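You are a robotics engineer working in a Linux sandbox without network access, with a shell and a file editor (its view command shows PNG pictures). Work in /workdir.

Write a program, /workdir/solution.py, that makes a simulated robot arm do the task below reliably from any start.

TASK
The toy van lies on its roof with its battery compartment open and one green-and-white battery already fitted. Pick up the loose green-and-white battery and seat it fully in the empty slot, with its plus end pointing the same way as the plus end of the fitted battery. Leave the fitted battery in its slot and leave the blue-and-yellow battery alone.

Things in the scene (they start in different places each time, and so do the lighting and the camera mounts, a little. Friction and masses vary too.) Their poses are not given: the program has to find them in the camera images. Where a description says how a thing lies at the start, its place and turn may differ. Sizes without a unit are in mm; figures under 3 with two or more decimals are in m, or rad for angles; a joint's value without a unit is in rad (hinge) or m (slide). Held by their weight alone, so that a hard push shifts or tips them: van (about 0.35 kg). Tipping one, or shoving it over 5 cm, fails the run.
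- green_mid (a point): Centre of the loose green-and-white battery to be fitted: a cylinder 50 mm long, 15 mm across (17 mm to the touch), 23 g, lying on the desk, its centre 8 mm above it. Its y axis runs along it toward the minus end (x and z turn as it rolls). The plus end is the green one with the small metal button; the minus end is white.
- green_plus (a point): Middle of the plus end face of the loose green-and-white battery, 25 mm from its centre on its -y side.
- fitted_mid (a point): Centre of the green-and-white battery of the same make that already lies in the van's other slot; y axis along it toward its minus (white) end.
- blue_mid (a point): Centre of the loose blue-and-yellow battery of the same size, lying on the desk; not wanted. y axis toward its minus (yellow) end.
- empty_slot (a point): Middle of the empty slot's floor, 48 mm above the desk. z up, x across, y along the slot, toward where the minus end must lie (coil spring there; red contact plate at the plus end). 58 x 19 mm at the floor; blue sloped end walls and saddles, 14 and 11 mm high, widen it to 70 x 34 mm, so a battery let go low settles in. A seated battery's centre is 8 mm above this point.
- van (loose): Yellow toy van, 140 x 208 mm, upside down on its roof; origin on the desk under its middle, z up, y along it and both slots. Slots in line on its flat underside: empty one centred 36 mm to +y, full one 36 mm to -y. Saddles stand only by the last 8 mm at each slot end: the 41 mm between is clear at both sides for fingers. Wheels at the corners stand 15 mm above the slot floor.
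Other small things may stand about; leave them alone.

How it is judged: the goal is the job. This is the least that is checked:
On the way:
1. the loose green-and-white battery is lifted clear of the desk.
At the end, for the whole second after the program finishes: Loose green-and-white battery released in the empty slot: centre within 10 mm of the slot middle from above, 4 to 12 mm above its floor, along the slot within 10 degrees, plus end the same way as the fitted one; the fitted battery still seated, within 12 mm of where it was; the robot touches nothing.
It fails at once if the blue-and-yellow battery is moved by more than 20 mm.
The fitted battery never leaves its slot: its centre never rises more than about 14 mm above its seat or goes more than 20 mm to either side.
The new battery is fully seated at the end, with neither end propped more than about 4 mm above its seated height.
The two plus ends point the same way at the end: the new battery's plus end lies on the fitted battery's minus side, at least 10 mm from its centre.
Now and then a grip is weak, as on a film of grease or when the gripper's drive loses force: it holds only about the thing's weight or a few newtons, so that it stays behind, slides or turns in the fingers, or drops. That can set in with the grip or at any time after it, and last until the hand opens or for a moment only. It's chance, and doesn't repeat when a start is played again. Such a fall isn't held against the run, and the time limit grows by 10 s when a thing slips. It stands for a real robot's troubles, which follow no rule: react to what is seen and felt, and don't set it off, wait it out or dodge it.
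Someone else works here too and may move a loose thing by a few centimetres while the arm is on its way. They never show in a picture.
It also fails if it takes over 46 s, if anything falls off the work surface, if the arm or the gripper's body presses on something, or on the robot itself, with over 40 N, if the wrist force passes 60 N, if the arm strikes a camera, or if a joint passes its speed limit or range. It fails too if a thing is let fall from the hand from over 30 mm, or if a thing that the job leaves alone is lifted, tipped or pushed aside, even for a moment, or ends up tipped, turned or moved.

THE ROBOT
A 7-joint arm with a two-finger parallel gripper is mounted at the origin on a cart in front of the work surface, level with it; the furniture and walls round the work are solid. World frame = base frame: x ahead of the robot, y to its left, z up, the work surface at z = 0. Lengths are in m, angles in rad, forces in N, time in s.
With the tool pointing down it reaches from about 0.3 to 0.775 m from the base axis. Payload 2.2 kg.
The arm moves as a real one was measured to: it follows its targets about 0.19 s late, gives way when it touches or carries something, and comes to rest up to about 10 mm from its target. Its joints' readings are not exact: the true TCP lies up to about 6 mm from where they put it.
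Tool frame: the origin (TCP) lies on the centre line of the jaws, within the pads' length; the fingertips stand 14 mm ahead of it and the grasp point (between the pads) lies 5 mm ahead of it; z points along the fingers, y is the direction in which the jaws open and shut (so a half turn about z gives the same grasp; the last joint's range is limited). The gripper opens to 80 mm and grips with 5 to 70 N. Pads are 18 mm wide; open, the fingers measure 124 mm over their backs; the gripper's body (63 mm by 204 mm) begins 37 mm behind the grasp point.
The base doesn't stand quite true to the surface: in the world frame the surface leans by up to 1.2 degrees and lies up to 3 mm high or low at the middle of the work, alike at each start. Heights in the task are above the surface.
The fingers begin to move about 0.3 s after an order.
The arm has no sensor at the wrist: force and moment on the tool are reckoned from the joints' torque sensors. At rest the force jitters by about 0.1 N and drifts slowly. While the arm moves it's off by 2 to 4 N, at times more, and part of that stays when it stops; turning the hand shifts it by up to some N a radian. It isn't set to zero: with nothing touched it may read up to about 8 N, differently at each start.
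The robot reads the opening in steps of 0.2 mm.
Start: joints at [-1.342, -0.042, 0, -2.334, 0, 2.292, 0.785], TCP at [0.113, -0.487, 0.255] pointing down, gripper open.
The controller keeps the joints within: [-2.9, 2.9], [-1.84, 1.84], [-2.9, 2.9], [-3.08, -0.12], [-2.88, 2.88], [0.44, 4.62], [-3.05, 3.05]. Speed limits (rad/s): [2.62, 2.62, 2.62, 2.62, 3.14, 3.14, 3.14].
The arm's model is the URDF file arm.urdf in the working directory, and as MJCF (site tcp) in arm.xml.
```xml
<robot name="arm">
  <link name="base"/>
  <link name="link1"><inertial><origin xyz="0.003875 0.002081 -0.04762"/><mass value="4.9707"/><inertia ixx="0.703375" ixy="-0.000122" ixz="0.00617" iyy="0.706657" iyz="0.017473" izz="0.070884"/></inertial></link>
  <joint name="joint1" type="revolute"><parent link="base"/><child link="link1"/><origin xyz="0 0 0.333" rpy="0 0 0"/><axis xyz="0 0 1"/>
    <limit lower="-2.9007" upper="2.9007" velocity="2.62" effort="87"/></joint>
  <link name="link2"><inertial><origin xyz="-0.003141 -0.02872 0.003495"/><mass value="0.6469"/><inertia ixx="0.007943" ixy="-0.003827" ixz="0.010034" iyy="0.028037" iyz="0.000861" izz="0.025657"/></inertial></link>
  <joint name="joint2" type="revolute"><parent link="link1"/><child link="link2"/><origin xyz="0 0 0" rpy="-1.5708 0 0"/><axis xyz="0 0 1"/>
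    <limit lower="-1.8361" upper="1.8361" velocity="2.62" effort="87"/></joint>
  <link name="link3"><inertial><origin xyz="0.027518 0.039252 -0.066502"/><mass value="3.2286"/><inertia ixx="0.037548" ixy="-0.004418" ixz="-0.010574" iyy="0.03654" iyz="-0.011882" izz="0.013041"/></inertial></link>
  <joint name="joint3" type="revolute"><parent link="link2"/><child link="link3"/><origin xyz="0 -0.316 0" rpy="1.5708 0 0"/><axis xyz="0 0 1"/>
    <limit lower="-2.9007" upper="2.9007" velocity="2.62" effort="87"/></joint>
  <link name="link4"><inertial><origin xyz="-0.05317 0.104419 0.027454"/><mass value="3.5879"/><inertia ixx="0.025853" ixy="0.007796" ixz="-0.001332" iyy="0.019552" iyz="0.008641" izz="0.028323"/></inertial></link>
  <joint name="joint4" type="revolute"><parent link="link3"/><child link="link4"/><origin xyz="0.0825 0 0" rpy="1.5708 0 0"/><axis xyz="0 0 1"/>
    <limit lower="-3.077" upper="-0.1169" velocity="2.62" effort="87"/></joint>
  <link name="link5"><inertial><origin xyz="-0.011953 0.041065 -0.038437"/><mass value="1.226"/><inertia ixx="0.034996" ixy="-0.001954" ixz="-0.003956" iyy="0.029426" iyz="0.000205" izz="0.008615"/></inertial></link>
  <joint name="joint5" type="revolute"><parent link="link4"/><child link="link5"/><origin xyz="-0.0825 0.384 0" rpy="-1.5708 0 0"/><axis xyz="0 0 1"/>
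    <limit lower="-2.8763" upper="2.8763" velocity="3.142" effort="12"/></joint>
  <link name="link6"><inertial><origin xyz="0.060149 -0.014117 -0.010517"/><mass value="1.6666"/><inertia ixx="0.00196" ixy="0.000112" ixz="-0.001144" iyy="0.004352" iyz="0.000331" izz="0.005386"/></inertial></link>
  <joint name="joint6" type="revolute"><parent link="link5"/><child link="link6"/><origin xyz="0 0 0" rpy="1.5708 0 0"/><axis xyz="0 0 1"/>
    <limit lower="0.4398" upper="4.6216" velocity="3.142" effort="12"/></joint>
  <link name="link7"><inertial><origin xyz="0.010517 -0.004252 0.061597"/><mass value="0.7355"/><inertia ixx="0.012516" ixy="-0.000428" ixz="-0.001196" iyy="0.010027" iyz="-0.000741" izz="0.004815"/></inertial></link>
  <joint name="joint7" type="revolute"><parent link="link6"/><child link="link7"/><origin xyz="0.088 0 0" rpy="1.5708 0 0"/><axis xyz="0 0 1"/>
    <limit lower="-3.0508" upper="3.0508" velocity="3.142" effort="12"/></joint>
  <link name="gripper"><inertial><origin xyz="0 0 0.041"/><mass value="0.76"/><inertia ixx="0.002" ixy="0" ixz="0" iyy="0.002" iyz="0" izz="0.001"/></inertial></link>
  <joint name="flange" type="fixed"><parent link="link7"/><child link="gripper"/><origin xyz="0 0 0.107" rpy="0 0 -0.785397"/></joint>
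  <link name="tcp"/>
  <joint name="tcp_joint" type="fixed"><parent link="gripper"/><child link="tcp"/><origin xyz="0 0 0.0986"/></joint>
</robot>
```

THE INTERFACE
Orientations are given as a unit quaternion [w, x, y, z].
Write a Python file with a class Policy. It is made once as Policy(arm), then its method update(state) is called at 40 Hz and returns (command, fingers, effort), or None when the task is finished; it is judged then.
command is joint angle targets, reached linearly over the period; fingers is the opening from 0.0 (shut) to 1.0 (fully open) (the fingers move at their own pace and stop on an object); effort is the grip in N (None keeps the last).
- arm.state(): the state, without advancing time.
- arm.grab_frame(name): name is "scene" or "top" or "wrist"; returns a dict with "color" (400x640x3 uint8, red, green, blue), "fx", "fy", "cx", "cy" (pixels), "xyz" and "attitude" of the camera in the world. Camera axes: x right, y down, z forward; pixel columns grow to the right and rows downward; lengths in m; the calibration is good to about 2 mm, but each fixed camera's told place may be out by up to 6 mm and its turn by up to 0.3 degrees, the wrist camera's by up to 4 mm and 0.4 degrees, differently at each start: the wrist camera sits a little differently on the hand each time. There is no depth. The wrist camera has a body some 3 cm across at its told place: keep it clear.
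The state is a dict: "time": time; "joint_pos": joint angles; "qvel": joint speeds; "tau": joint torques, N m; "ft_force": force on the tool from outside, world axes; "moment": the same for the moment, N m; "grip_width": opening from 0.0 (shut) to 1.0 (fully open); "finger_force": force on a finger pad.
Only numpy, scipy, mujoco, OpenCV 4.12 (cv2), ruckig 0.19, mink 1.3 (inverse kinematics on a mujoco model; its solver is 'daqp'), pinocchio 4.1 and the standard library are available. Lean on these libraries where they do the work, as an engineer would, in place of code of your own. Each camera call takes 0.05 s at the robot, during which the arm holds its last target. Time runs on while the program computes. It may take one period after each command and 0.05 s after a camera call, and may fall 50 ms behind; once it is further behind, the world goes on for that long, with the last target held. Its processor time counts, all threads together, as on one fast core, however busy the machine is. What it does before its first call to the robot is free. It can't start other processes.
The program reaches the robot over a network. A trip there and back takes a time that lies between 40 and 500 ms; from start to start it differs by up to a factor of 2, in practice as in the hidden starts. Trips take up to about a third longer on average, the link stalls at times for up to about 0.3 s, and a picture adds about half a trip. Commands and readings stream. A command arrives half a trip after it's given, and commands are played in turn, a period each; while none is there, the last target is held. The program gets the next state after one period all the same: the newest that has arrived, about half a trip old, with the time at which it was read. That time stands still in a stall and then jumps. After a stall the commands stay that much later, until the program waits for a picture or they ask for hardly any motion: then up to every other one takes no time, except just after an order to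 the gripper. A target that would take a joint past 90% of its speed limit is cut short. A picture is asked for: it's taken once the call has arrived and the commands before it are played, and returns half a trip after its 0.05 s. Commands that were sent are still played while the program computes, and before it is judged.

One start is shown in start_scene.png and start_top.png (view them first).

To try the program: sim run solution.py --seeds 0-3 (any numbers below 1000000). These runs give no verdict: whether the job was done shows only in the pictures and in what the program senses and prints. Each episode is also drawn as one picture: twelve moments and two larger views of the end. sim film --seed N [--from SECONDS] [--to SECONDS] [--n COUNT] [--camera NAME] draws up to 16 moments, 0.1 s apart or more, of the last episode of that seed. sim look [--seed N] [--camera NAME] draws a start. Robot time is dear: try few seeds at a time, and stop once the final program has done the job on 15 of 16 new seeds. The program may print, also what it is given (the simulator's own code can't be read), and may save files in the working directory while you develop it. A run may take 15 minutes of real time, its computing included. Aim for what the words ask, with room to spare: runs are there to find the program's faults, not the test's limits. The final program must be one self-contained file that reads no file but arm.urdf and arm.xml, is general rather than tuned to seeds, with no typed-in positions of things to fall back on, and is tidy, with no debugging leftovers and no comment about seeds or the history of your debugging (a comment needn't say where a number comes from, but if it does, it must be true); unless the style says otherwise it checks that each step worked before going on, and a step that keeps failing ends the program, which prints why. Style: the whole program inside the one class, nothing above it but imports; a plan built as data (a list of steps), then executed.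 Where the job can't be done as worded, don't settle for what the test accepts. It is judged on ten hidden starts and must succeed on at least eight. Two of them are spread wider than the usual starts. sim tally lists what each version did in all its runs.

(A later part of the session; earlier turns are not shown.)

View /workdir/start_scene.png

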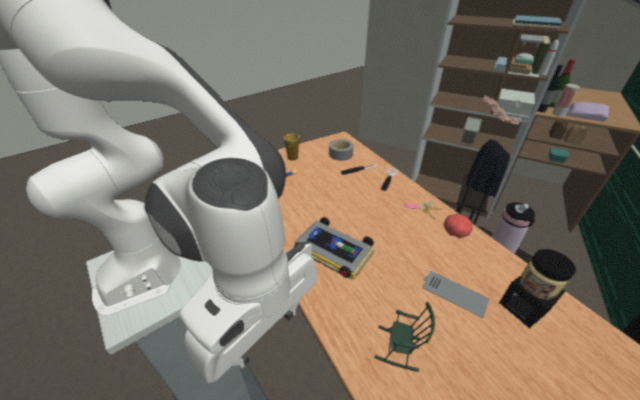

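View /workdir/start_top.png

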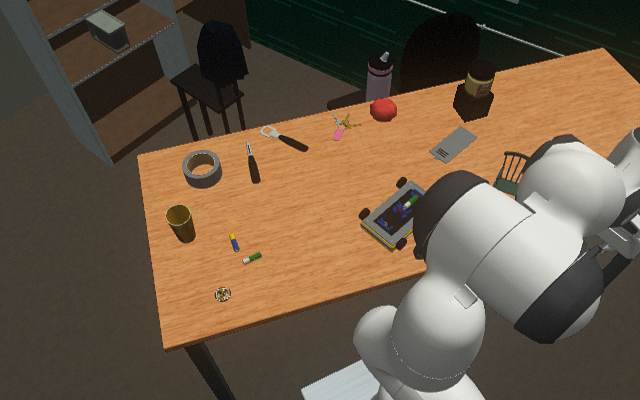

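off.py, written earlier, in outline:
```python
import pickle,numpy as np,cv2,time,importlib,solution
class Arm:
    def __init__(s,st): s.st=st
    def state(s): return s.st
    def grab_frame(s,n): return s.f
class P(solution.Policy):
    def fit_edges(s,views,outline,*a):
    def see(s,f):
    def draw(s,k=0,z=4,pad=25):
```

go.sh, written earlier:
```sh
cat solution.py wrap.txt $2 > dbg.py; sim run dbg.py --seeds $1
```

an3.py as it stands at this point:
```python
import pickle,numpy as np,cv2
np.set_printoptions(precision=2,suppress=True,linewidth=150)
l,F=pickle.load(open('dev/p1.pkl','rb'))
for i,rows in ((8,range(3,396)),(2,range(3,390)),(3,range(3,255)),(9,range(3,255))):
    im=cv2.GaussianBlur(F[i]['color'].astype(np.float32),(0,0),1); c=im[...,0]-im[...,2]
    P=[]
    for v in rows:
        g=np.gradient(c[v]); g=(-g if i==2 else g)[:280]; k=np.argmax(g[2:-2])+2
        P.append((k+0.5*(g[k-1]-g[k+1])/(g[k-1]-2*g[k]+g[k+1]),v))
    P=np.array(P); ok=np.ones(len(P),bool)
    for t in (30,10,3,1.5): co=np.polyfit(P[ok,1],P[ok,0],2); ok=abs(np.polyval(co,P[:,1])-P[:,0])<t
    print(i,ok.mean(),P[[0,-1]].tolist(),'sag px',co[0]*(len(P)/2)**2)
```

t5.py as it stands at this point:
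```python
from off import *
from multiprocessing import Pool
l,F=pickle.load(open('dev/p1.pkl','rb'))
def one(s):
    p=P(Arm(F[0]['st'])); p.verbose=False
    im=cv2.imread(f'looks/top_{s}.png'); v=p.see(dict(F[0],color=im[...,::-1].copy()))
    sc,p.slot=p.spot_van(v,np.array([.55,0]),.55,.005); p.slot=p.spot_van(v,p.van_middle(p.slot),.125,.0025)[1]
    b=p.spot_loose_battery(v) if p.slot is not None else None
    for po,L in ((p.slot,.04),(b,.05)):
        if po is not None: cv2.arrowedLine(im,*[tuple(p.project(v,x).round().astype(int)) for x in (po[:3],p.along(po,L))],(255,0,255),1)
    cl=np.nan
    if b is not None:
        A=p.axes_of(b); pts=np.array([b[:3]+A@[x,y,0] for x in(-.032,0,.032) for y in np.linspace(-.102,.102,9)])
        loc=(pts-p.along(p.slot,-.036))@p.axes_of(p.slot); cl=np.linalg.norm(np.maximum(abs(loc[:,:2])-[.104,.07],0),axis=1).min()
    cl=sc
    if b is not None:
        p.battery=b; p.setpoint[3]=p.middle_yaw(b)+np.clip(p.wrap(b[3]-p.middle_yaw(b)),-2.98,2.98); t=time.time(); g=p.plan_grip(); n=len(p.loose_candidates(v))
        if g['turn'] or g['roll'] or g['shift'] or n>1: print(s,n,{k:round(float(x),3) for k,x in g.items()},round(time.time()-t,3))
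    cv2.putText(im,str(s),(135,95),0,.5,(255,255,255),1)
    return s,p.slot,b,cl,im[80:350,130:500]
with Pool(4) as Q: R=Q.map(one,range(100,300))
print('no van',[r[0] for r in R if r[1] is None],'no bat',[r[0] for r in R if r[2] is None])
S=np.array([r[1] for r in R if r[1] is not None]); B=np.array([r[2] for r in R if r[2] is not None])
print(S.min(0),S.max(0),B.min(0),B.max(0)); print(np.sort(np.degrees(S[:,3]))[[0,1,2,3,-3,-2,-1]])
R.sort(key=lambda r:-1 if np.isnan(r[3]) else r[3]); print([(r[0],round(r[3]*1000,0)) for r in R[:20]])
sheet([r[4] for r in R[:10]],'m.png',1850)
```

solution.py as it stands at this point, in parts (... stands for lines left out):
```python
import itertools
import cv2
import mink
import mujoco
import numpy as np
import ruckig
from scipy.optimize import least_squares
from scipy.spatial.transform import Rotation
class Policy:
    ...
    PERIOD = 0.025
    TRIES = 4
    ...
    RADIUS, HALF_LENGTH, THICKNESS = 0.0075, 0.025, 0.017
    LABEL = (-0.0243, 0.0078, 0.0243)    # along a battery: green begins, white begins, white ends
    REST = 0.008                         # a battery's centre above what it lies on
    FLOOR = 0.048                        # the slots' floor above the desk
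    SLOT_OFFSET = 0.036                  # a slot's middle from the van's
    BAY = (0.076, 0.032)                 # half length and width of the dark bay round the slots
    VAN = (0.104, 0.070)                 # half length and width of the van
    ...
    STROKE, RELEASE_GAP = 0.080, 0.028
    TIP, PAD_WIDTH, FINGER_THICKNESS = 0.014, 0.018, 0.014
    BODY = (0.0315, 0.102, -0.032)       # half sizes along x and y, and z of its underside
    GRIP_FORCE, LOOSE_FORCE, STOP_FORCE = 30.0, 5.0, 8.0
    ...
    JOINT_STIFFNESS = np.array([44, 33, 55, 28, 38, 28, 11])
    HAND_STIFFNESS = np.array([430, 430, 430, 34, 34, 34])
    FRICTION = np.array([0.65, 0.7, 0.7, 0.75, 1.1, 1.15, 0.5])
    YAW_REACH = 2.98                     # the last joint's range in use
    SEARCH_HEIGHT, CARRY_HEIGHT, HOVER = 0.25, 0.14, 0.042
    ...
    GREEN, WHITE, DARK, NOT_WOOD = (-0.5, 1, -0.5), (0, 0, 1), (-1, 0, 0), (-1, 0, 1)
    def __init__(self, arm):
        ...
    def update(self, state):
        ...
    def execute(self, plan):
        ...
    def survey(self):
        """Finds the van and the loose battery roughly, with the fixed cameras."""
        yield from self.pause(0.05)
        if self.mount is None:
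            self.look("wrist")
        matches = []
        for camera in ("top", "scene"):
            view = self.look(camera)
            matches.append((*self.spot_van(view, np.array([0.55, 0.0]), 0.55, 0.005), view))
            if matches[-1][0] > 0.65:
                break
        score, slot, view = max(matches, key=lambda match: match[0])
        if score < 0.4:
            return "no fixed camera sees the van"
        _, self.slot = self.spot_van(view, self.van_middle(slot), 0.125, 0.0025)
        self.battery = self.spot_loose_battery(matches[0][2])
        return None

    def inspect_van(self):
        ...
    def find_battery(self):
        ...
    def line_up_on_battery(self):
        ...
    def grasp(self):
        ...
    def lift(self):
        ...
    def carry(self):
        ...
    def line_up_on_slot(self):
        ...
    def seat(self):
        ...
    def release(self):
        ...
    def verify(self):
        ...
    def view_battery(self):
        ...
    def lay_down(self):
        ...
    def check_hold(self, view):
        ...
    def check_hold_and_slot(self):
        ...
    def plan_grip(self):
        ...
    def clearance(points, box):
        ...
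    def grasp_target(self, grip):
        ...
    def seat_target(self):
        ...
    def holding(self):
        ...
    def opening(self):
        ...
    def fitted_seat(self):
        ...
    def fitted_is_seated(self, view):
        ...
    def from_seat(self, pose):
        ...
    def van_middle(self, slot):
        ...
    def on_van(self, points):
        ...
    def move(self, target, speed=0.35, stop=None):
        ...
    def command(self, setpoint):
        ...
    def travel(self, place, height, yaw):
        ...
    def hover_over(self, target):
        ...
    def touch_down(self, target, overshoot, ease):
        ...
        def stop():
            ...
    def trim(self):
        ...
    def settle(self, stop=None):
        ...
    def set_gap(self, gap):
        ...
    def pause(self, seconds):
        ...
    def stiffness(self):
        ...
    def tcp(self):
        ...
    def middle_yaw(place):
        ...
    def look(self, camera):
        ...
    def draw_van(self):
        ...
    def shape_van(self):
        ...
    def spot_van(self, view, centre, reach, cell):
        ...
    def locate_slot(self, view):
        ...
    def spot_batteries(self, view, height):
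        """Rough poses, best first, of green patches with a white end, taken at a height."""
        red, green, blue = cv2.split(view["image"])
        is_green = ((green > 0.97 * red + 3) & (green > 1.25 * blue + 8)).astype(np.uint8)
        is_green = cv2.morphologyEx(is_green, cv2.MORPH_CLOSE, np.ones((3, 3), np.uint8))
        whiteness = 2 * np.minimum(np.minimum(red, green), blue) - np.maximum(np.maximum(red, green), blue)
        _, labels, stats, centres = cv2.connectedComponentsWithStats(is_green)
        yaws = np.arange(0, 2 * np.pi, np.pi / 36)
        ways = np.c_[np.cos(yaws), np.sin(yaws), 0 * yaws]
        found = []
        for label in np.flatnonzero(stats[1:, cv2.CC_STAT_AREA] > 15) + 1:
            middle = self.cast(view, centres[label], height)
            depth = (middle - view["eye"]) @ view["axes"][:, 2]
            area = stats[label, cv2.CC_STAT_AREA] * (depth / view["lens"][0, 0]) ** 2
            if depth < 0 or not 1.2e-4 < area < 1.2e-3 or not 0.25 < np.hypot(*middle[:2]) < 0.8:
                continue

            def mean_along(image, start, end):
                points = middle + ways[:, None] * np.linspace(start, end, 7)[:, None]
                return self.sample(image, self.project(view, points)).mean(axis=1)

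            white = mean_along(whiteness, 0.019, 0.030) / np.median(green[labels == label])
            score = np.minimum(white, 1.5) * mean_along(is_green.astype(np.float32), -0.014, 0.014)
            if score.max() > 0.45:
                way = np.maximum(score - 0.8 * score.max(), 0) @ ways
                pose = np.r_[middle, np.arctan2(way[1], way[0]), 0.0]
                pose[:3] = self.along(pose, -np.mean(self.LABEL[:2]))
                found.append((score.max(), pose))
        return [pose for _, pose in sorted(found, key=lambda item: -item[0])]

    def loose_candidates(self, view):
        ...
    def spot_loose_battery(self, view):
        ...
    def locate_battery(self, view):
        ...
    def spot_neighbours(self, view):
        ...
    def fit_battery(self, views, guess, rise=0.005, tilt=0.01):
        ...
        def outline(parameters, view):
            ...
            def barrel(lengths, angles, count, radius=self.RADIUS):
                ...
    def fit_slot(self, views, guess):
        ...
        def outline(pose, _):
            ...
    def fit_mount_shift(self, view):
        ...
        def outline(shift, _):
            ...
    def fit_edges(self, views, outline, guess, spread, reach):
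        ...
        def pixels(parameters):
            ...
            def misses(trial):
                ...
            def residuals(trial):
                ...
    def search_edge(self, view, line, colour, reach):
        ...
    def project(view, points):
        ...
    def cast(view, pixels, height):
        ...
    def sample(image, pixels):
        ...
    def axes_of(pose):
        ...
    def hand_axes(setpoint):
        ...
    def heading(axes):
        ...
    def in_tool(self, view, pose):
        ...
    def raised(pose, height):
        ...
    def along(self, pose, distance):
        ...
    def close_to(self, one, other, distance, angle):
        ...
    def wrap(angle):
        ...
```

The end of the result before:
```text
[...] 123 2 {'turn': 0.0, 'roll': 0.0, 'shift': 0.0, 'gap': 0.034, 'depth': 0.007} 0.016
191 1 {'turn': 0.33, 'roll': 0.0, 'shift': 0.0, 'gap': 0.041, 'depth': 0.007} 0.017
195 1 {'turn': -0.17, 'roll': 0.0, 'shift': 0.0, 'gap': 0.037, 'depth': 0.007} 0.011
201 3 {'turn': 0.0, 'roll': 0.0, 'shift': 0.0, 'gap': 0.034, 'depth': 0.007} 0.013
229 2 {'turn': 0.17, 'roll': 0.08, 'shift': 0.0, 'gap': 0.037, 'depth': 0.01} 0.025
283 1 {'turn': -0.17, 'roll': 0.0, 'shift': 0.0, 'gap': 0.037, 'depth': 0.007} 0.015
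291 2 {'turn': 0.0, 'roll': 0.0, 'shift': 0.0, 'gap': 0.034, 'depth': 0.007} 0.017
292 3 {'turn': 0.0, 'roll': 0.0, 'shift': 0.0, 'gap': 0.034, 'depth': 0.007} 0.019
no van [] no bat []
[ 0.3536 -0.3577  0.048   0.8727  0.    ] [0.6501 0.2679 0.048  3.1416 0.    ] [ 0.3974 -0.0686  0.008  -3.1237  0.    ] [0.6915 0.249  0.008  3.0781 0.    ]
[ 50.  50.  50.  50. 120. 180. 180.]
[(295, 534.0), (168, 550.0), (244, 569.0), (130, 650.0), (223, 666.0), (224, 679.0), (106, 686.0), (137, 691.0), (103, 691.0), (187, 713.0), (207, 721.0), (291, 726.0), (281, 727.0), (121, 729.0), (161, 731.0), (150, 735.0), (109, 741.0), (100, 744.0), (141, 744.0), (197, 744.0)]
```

```bash
cd /workdir; for s in 295 168 244 130 223; do f=$(sim look --seed $s --camera scene | sed 's/picture: //'); mv $f looks/scene_$s.png; done
cat > t7.py <<'E'
from off import *
l,F=pickle.load(open('dev/p1.pkl','rb')); ims=[]
for s in (141,145,232,239,295,131,135,182,246,108,201,292,177,190,244):
    p=P(Arm(F[0]['st'])); p.verbose=False
    im=cv2.imread(f'looks/top_{s}.png'); v=p.see(dict(F[0],color=im[...,::-1].copy()))
    sc,p.slot=p.spot_van(v,np.array([.55,0]),.55,.005)
    for i,po in enumerate([p.slot]+p.loose_candidates(v)): cv2.arrowedLine(im,*[tuple(p.project(v,x).round().astype(int)) for x in (po[:3],p.along(po,.06))],[(255,255,0),(255,0,255),(0,0,0),(0,0,0)][i],1)
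    ims.append(im[60:330,130:500])
for s in (295,168,244,130,223):
    im=cv2.imread(f'looks/scene_{s}.png'); v=p.see(dict(F[1],color=im[...,::-1].copy()))
    sc,po=p.spot_van(v,np.array([.55,0]),.55,.005); print(s,sc,po)
    cv2.arrowedLine(im,*[tuple(p.project(v,x).round().astype(int)) for x in (po[:3],p.along(po,.06))],(255,255,0),1); ims.append(im[100:370,200:570])
sheet(ims,'m.png',1850)
E
python3 t7.py
```

View /workdir/m.png

```text
295 0.8294557332992554 [ 0.391  -0.3995  0.048   2.0944  0.    ]
168 0.8345698714256287 [ 0.4184 -0.3475  0.048   1.9199  0.    ]
244 0.8392077088356018 [ 0.453  -0.3283  0.048   1.7453  0.    ]
130 0.826926589012146 [ 0.4541 -0.3857  0.048   1.3963  0.    ]
223 0.8065569400787354 [ 0.4897 -0.2701  0.048   1.3963  0.    ]
```

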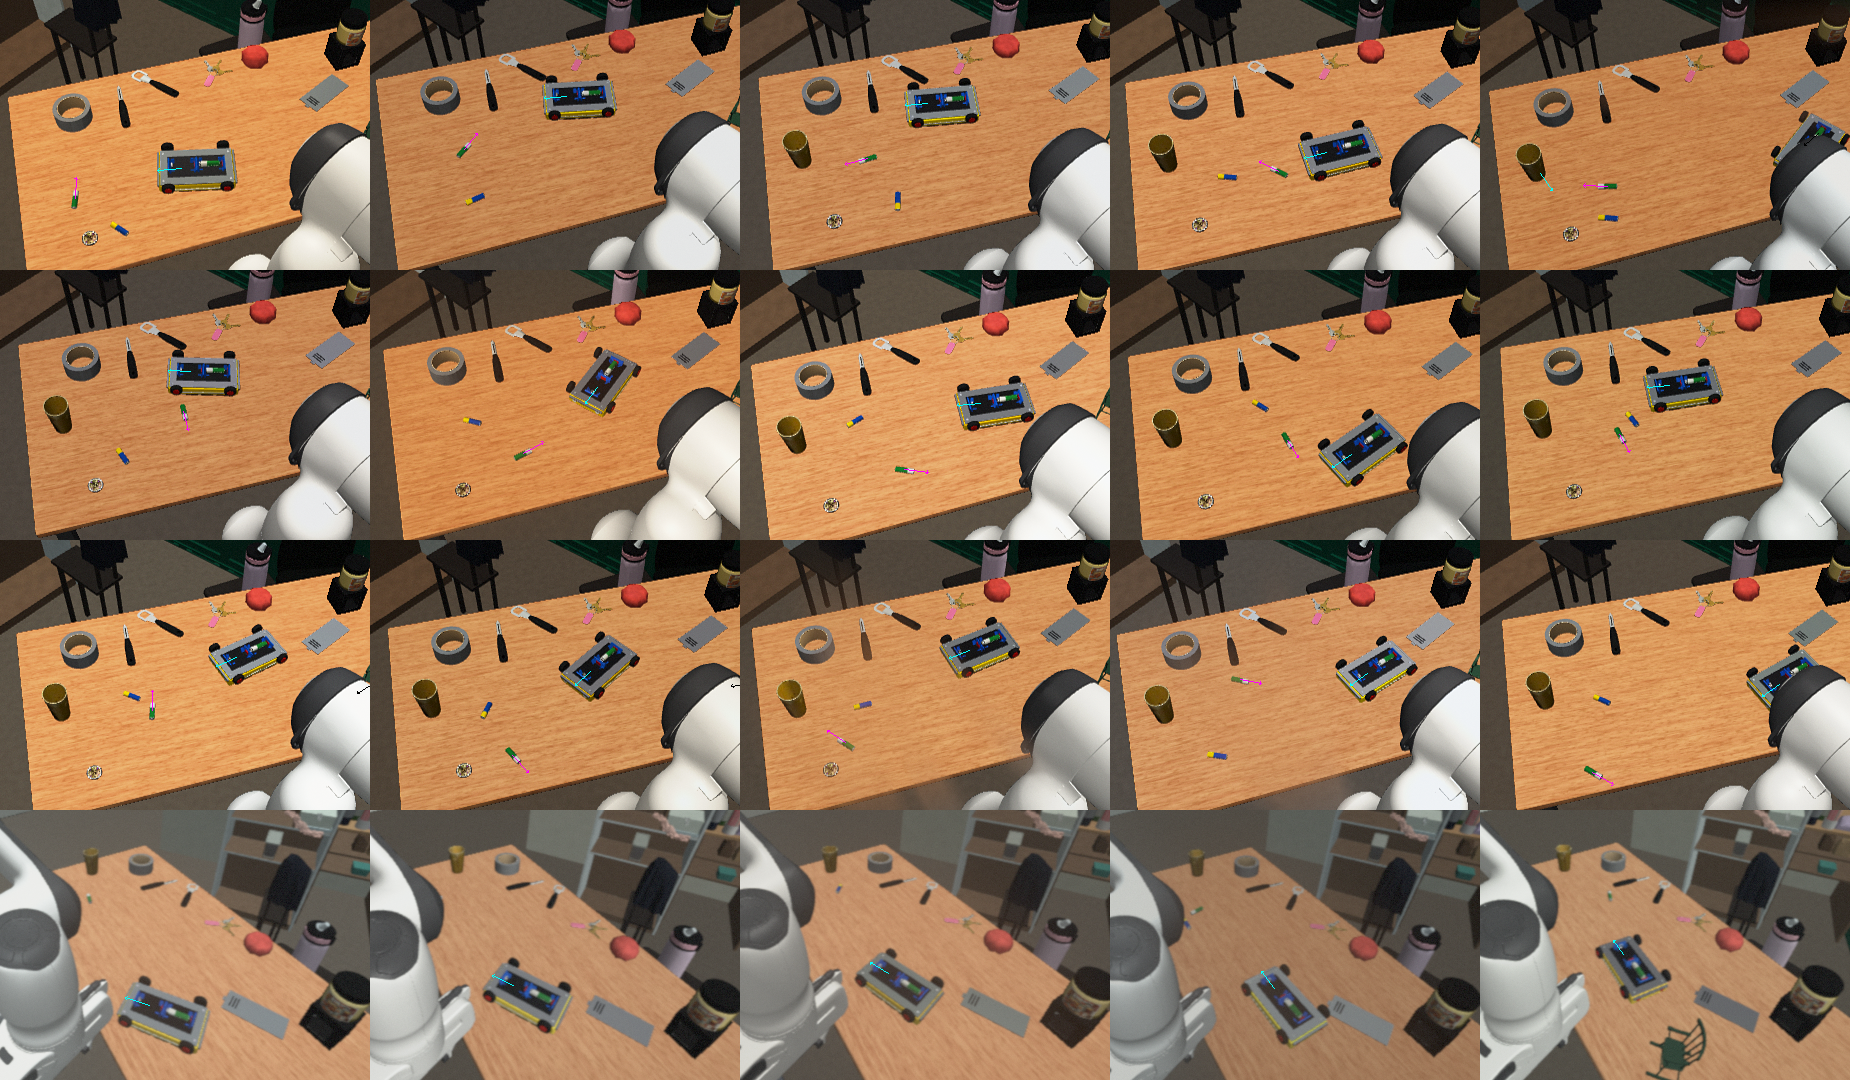

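```bash
cd /workdir; python3 - <<'E'
s=open('solution.py').read()
def rep(a,b):
    global s
    assert a in s,a; s=s.replace(a,b)
i=s.index("            def mean_along("); j=s.index("                way = np.maximum(score")
s=s[:i]+'''            def mean_along(image, start, end, aside=0.0):
                lengths = np.linspace(start, end, 7)[:, None]
                points = middle + ways[:, None] * lengths + aside * np.cross([0, 0, 1], ways)[:, None]
                return self.sample(image, self.project(view, points)).mean(axis=1)

            colour = np.median(view["image"][labels == label], axis=0)
            beside = np.maximum(*(mean_along(whiteness, 0.019, 0.030, aside) for aside in (-0.015, 0.015)))
            white = np.minimum(2 * (mean_along(whiteness, 0.019, 0.030) - beside) / colour[1], 1.0)
            white *= mean_along(whiteness, 0.019, 0.030) / colour[1]
            score = np.clip(white, 0, 1.5) * mean_along(is_green.astype(np.float32), -0.014, 0.014)
            if score.max() > 0.3 and colour @ self.GREEN > 25:
'''+s[j:]
rep('''            white = np.minimum(2 * (mean_along(whiteness, 0.019, 0.030) - beside) / colour[1], 1.0)
            white *= mean_along(whiteness, 0.019, 0.030) / colour[1]
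            score = np.clip(white, 0, 1.5) * mean_along(is_green.astype(np.float32), -0.014, 0.014)
''','''            end = mean_along(whiteness, 0.019, 0.030)
            white = np.clip(np.minimum(end, 3 * (end - beside)) / colour[1], 0, 1.5)
            score = white * mean_along(is_green.astype(np.float32), -0.014, 0.014)
''')
rep("found.append((score.max(), pose))","found.append((score.max() * (colour @ self.GREEN), pose))")
rep("matches[-1][0] > 0.65","matches[-1][0] > 0.7")
open('solution.py','w').write(s)
E
OMP_NUM_THREADS=1 python3 t5.py | grep -v "^... 1 "; sh go.sh 241,115,147,168,177,150
```

```text
295 2 {'turn': 0.0, 'roll': 0.0, 'shift': 0.0, 'gap': 0.034, 'depth': 0.007} 0.012
no van [] no bat []
[ 0.3536 -0.3577  0.048   0.8727  0.    ] [0.6501 0.2679 0.048  3.1416 0.    ] [ 0.3974 -0.0686  0.008  -3.1237  0.    ] [0.6915 0.249  0.008  3.0781 0.    ]
[ 50.  50.  50.  50. 120. 180. 180.]
[(295, 534.0), (168, 550.0), (244, 569.0), (130, 650.0), (223, 666.0), (224, 679.0), (106, 686.0), (137, 691.0), (103, 691.0), (187, 713.0), (207, 721.0), (291, 726.0), (281, 727.0), (121, 729.0), (161, 731.0), (150, 735.0), (109, 741.0), (100, 744.0), (141, 744.0), (197, 744.0)]
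seed 241: ran (34.09 s, 0.62 s of it while the program computed)
  peaks (forces smoothed over 0.04 s; joint_speed as a share of its limit): {'wrist_N': 15.13, 'joint_speed': 0.45}
  printed:
    tag 3fd8
    0.0 survey: err [0. 0. 0.] Fz -3.3 w 79.9 slot [ 558.8 -132.7   48.    90.     0. ] bat [563.4 -43.7   8.  118.9   0. ]   
    3.6 inspect van: err [3.  1.1 1. ] Fz -3.9 w 79.9 slot [ 563.8 -140.1   50.6   86.3    0.2] bat [563.4 -43.7   8.  118.9   0. ]   
    5.5 find battery: err [-0.4  2.9 -3.4] Fz -1.3 w 79.9 slot  bat [567.  -48.    7.9 123.4   0. ]   
    7.7 line up on battery: err [ 1.6 -0.4 -0.6] Fz -1.4 w 33.9 slot  bat [567.1 -47.7   8.5 123.5  -0. ]   
         touch dz 18.4
    10.7 grasp: err [3.4 0.5 8.3] Fz 1.5 w 33.9 slot  bat [567.1 -47.7   8.5 123.5  -0. ]   [ 2.2 -0.3 -1.2]
    10.7 s: 'grasp' failed: the hand met something on the way down.
    13.1 inspect van: err [ 3.4 -3.1  7.1] Fz -0.9 w 33.9 slot [ 564.6 -141.7   50.5   84.9    0.2] bat [567.1 -47.7   8.5 123.5  -0. ]   
    14.9 find battery: err [ 0.7  2.3 -2.4] Fz -1.5 w 79.9 slot  bat [567.  -48.    7.7 123.3   0. ]   
    16.7 line up on battery: err [0.8 0.9 0.8] Fz -4.3 w 46.2 slot  bat [565.6 -48.5   8.9 123.9  -0. ]   
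         touch dz 1.6
    20.5 grasp: err [0.5 1.7 0.9] Fz -2.5 w 16.1 slot  bat [565.2 -48.2   9.9 124.1   0. ]   [ 2.2 -0.3 -1.2]
         grip {'turn': -0.5, 'roll': 0.08, 'shift': 0.0, 'gap': 0.046, 'depth': 0.01} depth 12.5
    21.5 lift: err [  9.5   0.2 -14.6] Fz -2.0 w 16.1 slot  bat [576.4 -49.4 136.2  97.2  -0.3] [-1.   1.  12.   1.9 -0.2]  
    23.3 carry: err [ 0.4 -3.9 -2. ] Fz -2.9 w 16.1 slot [ 564.1 -143.    51.8   84.9    0. ] bat [ 562.  -185.8  146.1   87.9   -0.1] [-0.6  0.6 11.9  2.7 -0.2]  
    25.8 line up on slot: err [ 1.3  0.  -0.2] Fz -2.2 w 16.1 slot [ 565.  -142.4   52.2   84.9   -0.2] bat [ 565.3 -142.7  101.6   85.1   -0.2] [-0.5  0.7 11.7  3.  -0.2]  
         touch dz -0.7
    28.4 seat: err [ 0.1 -0.2  0.6] Fz -3.0 w 16.1 slot [ 564.6 -142.1   52.3   85.    -0.5] bat [ 565.  -142.7   60.1   84.7   -0.6] [-0.6  0.6 11.8  2.7 -0.6] [-0.6 -0.4 -0.3] 
    30.8 release: err [ 4.6 -1.3  4.9] Fz -1.0 w 28.0 slot  bat [ 565.  -142.7   60.1   84.7   -0.6]   
    32.2 verify: err [ 3.3 -5.5  4.5] Fz -2.3 w 79.2 slot [ 564.3 -143.    50.6   84.6   -0.7] bat [ 564.8 -143.3   59.1   84.3   -1.1]  [-0.3 -0.5  0.6] 
    Battery seated after 32.2 s.
seed 115: ran (24.37 s, 0.8 s of it while the program computed)
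  peaks (forces smoothed over 0.04 s; joint_speed as a share of its limit): {'wrist_N': 9.7, 'joint_speed': 0.45}
  printed:
    tag f386
    0.0 survey: err [0. 0. 0.] Fz -0.3 w 79.9 slot [ 503.4 -102.3   48.   110.     0. ] bat [532.6  38.5   8.  164.8   0. ]   
    3.7 inspect van: err [2.4 0.8 1.6] Fz -0.4 w 79.9 slot [ 508.3 -103.9   50.2  113.3    0.4] bat [532.6  38.5   8.  164.8   0. ]   
    5.6 find battery: err [ 0.6  2.  -1.3] Fz -0.3 w 79.9 slot  bat [538.5  39.7   7.4 166.1   0.1]   
    7.8 line up on battery: err [ 1.3 -1.6 -0.4] Fz 0.0 w 35.2 slot  bat [538.7  39.3   7.8 166.7   0.1]   
         touch dz 2.4
    11.3 grasp: err [0.  0.6 0.9] Fz -0.7 w 16.6 slot  bat [538.3  39.5   9.1 166.7   0.4]   [-1.4  0.1 -5.3]
         grip {'turn': -0.33, 'roll': 0.15, 'shift': 0.0, 'gap': 0.035, 'depth': 0.012} depth 14.8
    12.3 lift: err [ 10.3  -1.6 -13.5] Fz 2.4 w 16.6 slot  bat [548.5  38.5 131.5 152.6   0.7] [ 0.5  0.3 13.6  5.   1. ]  
    14.2 carry: err [ 3.3 -2.9 -1.5] Fz 0.3 w 16.6 slot [ 508.  -103.7   51.9  113.3    0.4] bat [ 527.4 -143.   144.8  119.1    0.2] [ 0.5  0.3 13.7  5.5  0.1]  
    16.3 line up on slot: err [ 1.  -1.6 -0.2] Fz -1.3 w 16.6 slot [ 508.7 -102.8   52.4  113.5    0.4] bat [ 509.2 -105.8  101.9  113.1   -0.4] [ 0.2  0.4 13.8  5.3 -0.4]  
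         touch dz -0.8
    18.8 seat: err [ 0.1 -0.8  0.4] Fz 0.3 w 16.6 slot [ 508.4 -102.6   52.6  113.5    0.3] bat [ 508.8 -103.6   60.2  113.1   -0.4] [ 0.3  0.3 13.7  5.1 -0.4] [-1.   0.1 -0.4] 
    20.9 release: err [ 4.6 -1.6  4.3] Fz -0.9 w 28.0 slot  bat [ 508.8 -103.6   60.2  113.1   -0.4]   
    22.5 verify: err [ 3.6 -2.7  4.1] Fz -0.6 w 79.9 slot [ 507.8 -103.6   51.7  113.3    0.1] bat [ 508.6 -104.    60.1  114.2   -0.7]  [-0.7 -0.6  0.4] 
    Battery seated after 22.5 s.
seed 147: ran (27.78 s, 0.45 s of it while the program computed)
  peaks (forces smoothed over 0.04 s; joint_speed as a share of its limit): {'wrist_N': 12.98, 'joint_speed': 0.54}; upsets: ['green was moved 27 mm at 4.7 s']
  printed:
    tag 4465
    0.0 survey: err [0. 0. 0.] Fz 0.4 w 79.9 slot [581.3 -97.8  48.   90.    0. ] bat [ 496.7   22.8    8.  -133.4    0. ]   
    3.4 inspect van: err [2.9 1.  0.9] Fz 0.2 w 79.9 slot [583.1 -99.7  49.6  95.    0.2] bat [ 496.7   22.8    8.  -133.4    0. ]   
    6.2 find battery: err [-0.7  1.5 -1. ] Fz 1.1 w 79.9 slot  bat [ 486.4   48.1    7.7 -136.2    0.1]   
    9.0 line up on battery: err [ 0.5 -1.4 -1.2] Fz 0.8 w 37.3 slot  bat [ 486.5   49.6    8.8 -135.6    0.2]   
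         touch dz 2.4
    13.0 grasp: err [ 0.3 -0.8  0.2] Fz 1.2 w 15.9 slot  bat [ 485.7   49.5   10.  -135.6    0.4]   [-0.1 -1.  -4.5]
         grip {'turn': -0.17, 'roll': 0.15, 'shift': 0.0, 'gap': 0.037, 'depth': 0.012} depth 14.2
    14.0 lift: err [ 13.1  -0.7 -23.9] Fz -0.9 w 15.9 slot  bat [ 494.2   48.7  130.2 -144.2    1.1] [ 1.7  0.5 13.1  1.2  1.1]  
    16.5 carry: err [ 0.7 -2.   1.9] Fz -0.5 w 15.9 slot [582.8 -98.9  50.8  95.   -0.1] bat [ 587.5 -140.2  148.6   96.8    0.7] [ 1.5  0.3 13.3  1.5  1. ]  
    19.3 line up on slot: err [ 1.6  1.9 -0.9] Fz 0.7 w 15.9 slot [583.8 -98.   51.4  95.   -0.4] bat [584.9 -97.3 100.3  95.4   0.3] [ 1.3  0.7 13.4  1.9  0.4]  
         touch dz -0.4
    22.1 seat: err [0.3 0.9 0.3] Fz 0.7 w 15.9 slot [583.4 -97.6  51.6  95.1  -0.5] bat [584.  -97.5  59.2  94.6  -0.3] [ 0.8  0.6 13.7  1.3 -0.2] [-0.  -0.6 -0.4] 
    24.5 release: err [4.5 0.1 4.5] Fz 0.2 w 28.0 slot  bat [584.  -97.5  59.2  94.6  -0.3]   
    25.9 verify: err [ 3.3 -5.8  4.6] Fz 0.3 w 78.0 slot [583.  -98.8  49.5  94.8  -0.9] bat [583.8 -98.1  57.9  94.   -1.2]  [ 0.5 -0.9  0.4] 
    Battery seated after 25.9 s.
seed 168: ran (26.55 s, 0.66 s of it while the program computed)
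  peaks (forces smoothed over 0.04 s; joint_speed as a share of its limit): {'wrist_N': 10.84, 'joint_speed': 0.68}
  printed:
    tag b932
    0.0 survey: err [0. 0. 0.] Fz -3.0 w 79.9 slot [ 440.1 -330.3   48.   110.     0. ] bat [469.3 142.3   8.  -32.7   0. ]   
    4.0 inspect van: err [3.  1.9 1.8] Fz -2.6 w 79.9 slot [ 435.3 -350.    54.3  112.3    0.2] bat [469.3 142.3   8.  -32.7   0. ]   
    7.1 find battery: err [-0.7  2.1 -0.4] Fz -2.4 w 79.9 slot  bat [473.1 143.7  10.2 -32.1   0. ]   
    8.7 line up on battery: err [ 0.5 -1.4 -2.1] Fz -3.3 w 33.9 slot  bat [471.1 143.7   9.8 -29.9   0.1]   
         touch dz 1.6
    12.4 grasp: err [ 0.5 -1.9  0.4] Fz -2.6 w 15.9 slot  bat [471.1 143.7  10.7 -29.6   0.3]   [-0.2 -2.4 -1.4]
         grip {'turn': 0.0, 'roll': 0.0, 'shift': 0.0, 'gap': 0.034, 'depth': 0.007} depth 9.0
    13.4 lift: err [ 11.5   1.2 -14.8] Fz -3.6 w 16.1 slot  bat [479.1 143.9 136.9 -29.8  -0.1] [-1.3  1.3  8.5  0.5 -0.2]  
    16.5 carry: err [ 0.8 -0.8  1.5] Fz -4.0 w 16.1 slot [ 434.4 -349.1   55.2  112.4   -0.1] bat [ 452.2 -387.6  154.1  112.5    1.5] [-0.1  0.9  7.5  0.4  1.6]  
    18.4 line up on slot: err [ 0.9 -0.1  0.9] Fz -4.5 w 16.1 slot [ 435.2 -348.3   55.9  112.5   -0.6] bat [ 435.8 -350.2  105.6  113.6    1. ] [-1.2  1.   8.9  1.7  1.2]  
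         touch dz -1.4
    21.0 seat: err [1.1 1.9 0.8] Fz -2.2 w 16.1 slot [ 434.8 -347.9   56.   112.5   -0.5] bat [ 436.7 -347.1   63.6  112.2   -0.6] [-1.9  1.1  9.1  1.2 -0.6] [-0.  -2.  -0.4] 
    23.2 release: err [ 4.7 -1.   4.7] Fz -3.3 w 28.0 slot  bat [ 436.7 -347.1   63.6  112.2   -0.6]   
    24.8 verify: err [-0.3 -0.6  2.8] Fz -3.4 w 79.9 slot [ 434.8 -348.8   54.8  112.    -0.3] bat [ 436.2 -347.4   63.   111.2   -0.4]  [ 0.8 -1.9  0.2] 
    Battery seated after 24.8 s.
seed 177: ran (24.53 s, 0.43 s of it while the program computed)
  peaks (forces smoothed over 0.04 s; joint_speed as a share of its limit): {'wrist_N': 9.76, 'joint_speed': 0.48}
  printed:
    tag f24e
    0.0 survey: err [0. 0. 0.] Fz -1.9 w 79.9 slot [ 616.3 -227.7   48.    90.     0. ] bat [499.2 179.1   8.   30.8   0. ]   
    3.3 inspect van: err [2.4 1.8 1.5] Fz 0.7 w 79.9 slot [ 611.7 -231.5   50.6   93.8    0. ] bat [499.2 179.1   8.   30.8   0. ]   
    6.1 find battery: err [-0.5  2.   0.7] Fz 0.5 w 79.9 slot  bat [492.1 179.    8.9  32.5  -0. ]   
    7.6 line up on battery: err [ 0.6 -0.3 -1.5] Fz -1.7 w 33.9 slot  bat [491.1 178.7   9.6  32.7  -0.1]   
         touch dz 1.2
    11.4 grasp: err [ 0.7 -0.3  0.7] Fz -1.5 w 15.9 slot  bat [490.8 179.1  10.3  33.4  -0.1]   [-1.8 -0.6 -1.5]
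         grip {'turn': 0.0, 'roll': 0.0, 'shift': 0.0, 'gap': 0.034, 'depth': 0.007} depth 9.2
    12.5 lift: err [10.7  3.  -9.8] Fz -0.6 w 15.9 slot  bat [500.3 179.6 136.7  32.5  -0.3] [-0.7  1.3  9.1  0.1 -0.6]  
    15.1 carry: err [ 0.2 -1.5  1.5] Fz -0.6 w 15.9 slot [ 611.  -230.2   51.7   93.8   -0.3] bat [ 615.9 -271.8  154.4   92.8    0.9] [ 0.9  1.   7.6 -0.7  0.9]  
    16.9 line up on slot: err [ 0.4 -2.2  0.6] Fz -0.7 w 15.9 slot [ 611.4 -229.2   52.5   93.8   -0.8] bat [ 611.6 -234.5  101.2   95.3   -0.8] [-0.9  1.1  9.4  1.  -0.7]  
         touch dz -1.3
    19.4 seat: err [0.4 1.4 1. ] Fz -1.1 w 15.9 slot [ 611.1 -228.6   52.7   93.8   -0.9] bat [ 611.8 -227.8   60.5   93.9   -0.8] [-0.9  1.   9.5  0.8 -0.8] [ 0.7 -0.8 -0.2] 
    21.5 release: err [ 4.5 -0.   4.5] Fz 0.0 w 28.0 slot  bat [ 611.8 -227.8   60.5   93.9   -0.8]   
    22.8 verify: err [ 1.2 -5.2  4.9] Fz 0.1 w 79.9 slot [ 611.1 -229.9   50.8   93.7   -1. ] bat [ 611.8 -228.5   58.6   93.2   -1. ]  [ 1.2 -0.7 -0.1] 
    Battery seated after 22.8 s.
seed 150: stopped at 46.00 s: out of time (46.0 s, 0.37 s of it while the program computed)
  peaks (forces smoothed over 0.04 s; joint_speed as a share of its limit): {'wrist_N': 8.09, 'joint_speed': 0.49}
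  printed:
    tag 6cd7
    0.0 survey: err [0. 0. 0.] Fz -5.2 w 79.9 slot [ 461.6 -220.7   48.    80.     0. ] bat [ 642.1   64.     8.  -130.3    0. ]   
    3.4 inspect van: err [2.9 1.3 1.7] Fz -5.0 w 79.9 slot [ 464.2 -219.9   52.8   80.1    0.2] bat [ 642.1   64.     8.  -130.3    0. ]   
    6.1 find battery: err [0.6 1.6 1.5] Fz -5.2 w 79.9 slot  bat [ 648.4   69.4    5.6 -129.7    0.1]   
    8.8 line up on battery: err [ 0.4 -1.1 -0.1] Fz -5.2 w 37.3 slot  bat [ 647.7   71.2    6.4 -129.6    0.1]   
         touch dz 3.0
    12.6 grasp: err [-1.2 -0.7  0.7] Fz -5.1 w 17.1 slot  bat [ 647.4   71.3    7.5 -129.6    0.3]   [-0.1 -0.6 -3. ]
         grip {'turn': -0.17, 'roll': 0.0, 'shift': 0.0, 'gap': 0.037, 'depth': 0.007} depth 10.6
    13.6 lift: err [  9.2   0.4 -19.2] Fz -5.1 w 17.1 slot  bat [ 655.8   72.2  137.1 -132.2    0.6] [-0.5  0.6  9.8  7.3  0.8]  
    16.3 carry: err [ 4.3 -2.3  0.8] Fz -4.9 w 17.1 slot [ 464.2 -219.9   52.8   80.1    0.2] bat [ 655.8   72.2  137.1 -132.2    0.6] [-0.5  0.6  9.8  7.3  0.8]  
    16.3 s: 'carry' failed: the battery has turned in the jaws.
         touch dz 0.7
    25.1 find battery: err [-0.5  2.4  3.1] Fz -4.9 w 79.9 slot  bat [ 648.3   72.8    5.8 -135.7    0. ]   
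    27.7 line up on battery: err [ 0.3 -1.2  0.3] Fz -5.9 w 37.3 slot  bat [ 647.9   74.6    6.3 -135.6    0.1]   
         touch dz 3.0
    31.5 grasp: err [-1.1 -0.9  0.7] Fz -5.5 w 17.3 slot  bat [ 647.6   74.7    7.4 -135.5    0.3]   [-0.1 -0.6 -3. ]
         grip {'turn': -0.17, 'roll': 0.0, 'shift': 0.0, 'gap': 0.037, 'depth': 0.007} depth 10.7
    32.5 lift: err [  9.2   0.4 -12.7] Fz -4.8 w 17.3 slot  bat [ 655.5   75.5  138.1 -137.7    0.5] [-0.4  0.6  9.8  7.7  0.7]  
    35.3 carry: err [ 4.4 -2.3  0.8] Fz -5.8 w 17.3 slot [ 464.2 -219.9   52.8   80.1    0.2] bat [ 655.5   75.5  138.1 -137.7    0.5] [-0.4  0.6  9.8  7.7  0.7]  
    35.3 s: 'carry' failed: the battery has turned in the jaws.
         touch dz 0.7
    43.9 find battery: err [-0.3  2.1  3. ] Fz -3.7 w 79.9 slot  bat [ 648.5   76.1    5.8 -146.2    0. ]   
    45.4 line up on battery: err [-2.1 -1.2 -3.6] Fz -4.7 w 33.9 slot  bat [ 648.2   78.4    6.3 -146.3    0.1]   
seed 115 drawn, picture: /workdir/pics/film_12_115.png
seed 147 drawn, picture: /workdir/pics/film_12_147.png
seed 150 drawn, picture: /workdir/pics/film_12_150.png
seed 168 drawn, picture: /workdir/pics/film_12_168.png
seed 177 drawn, picture: /workdir/pics/film_12_177.png
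seed 241 drawn, picture: /workdir/pics/film_12_241.png
6 run
```

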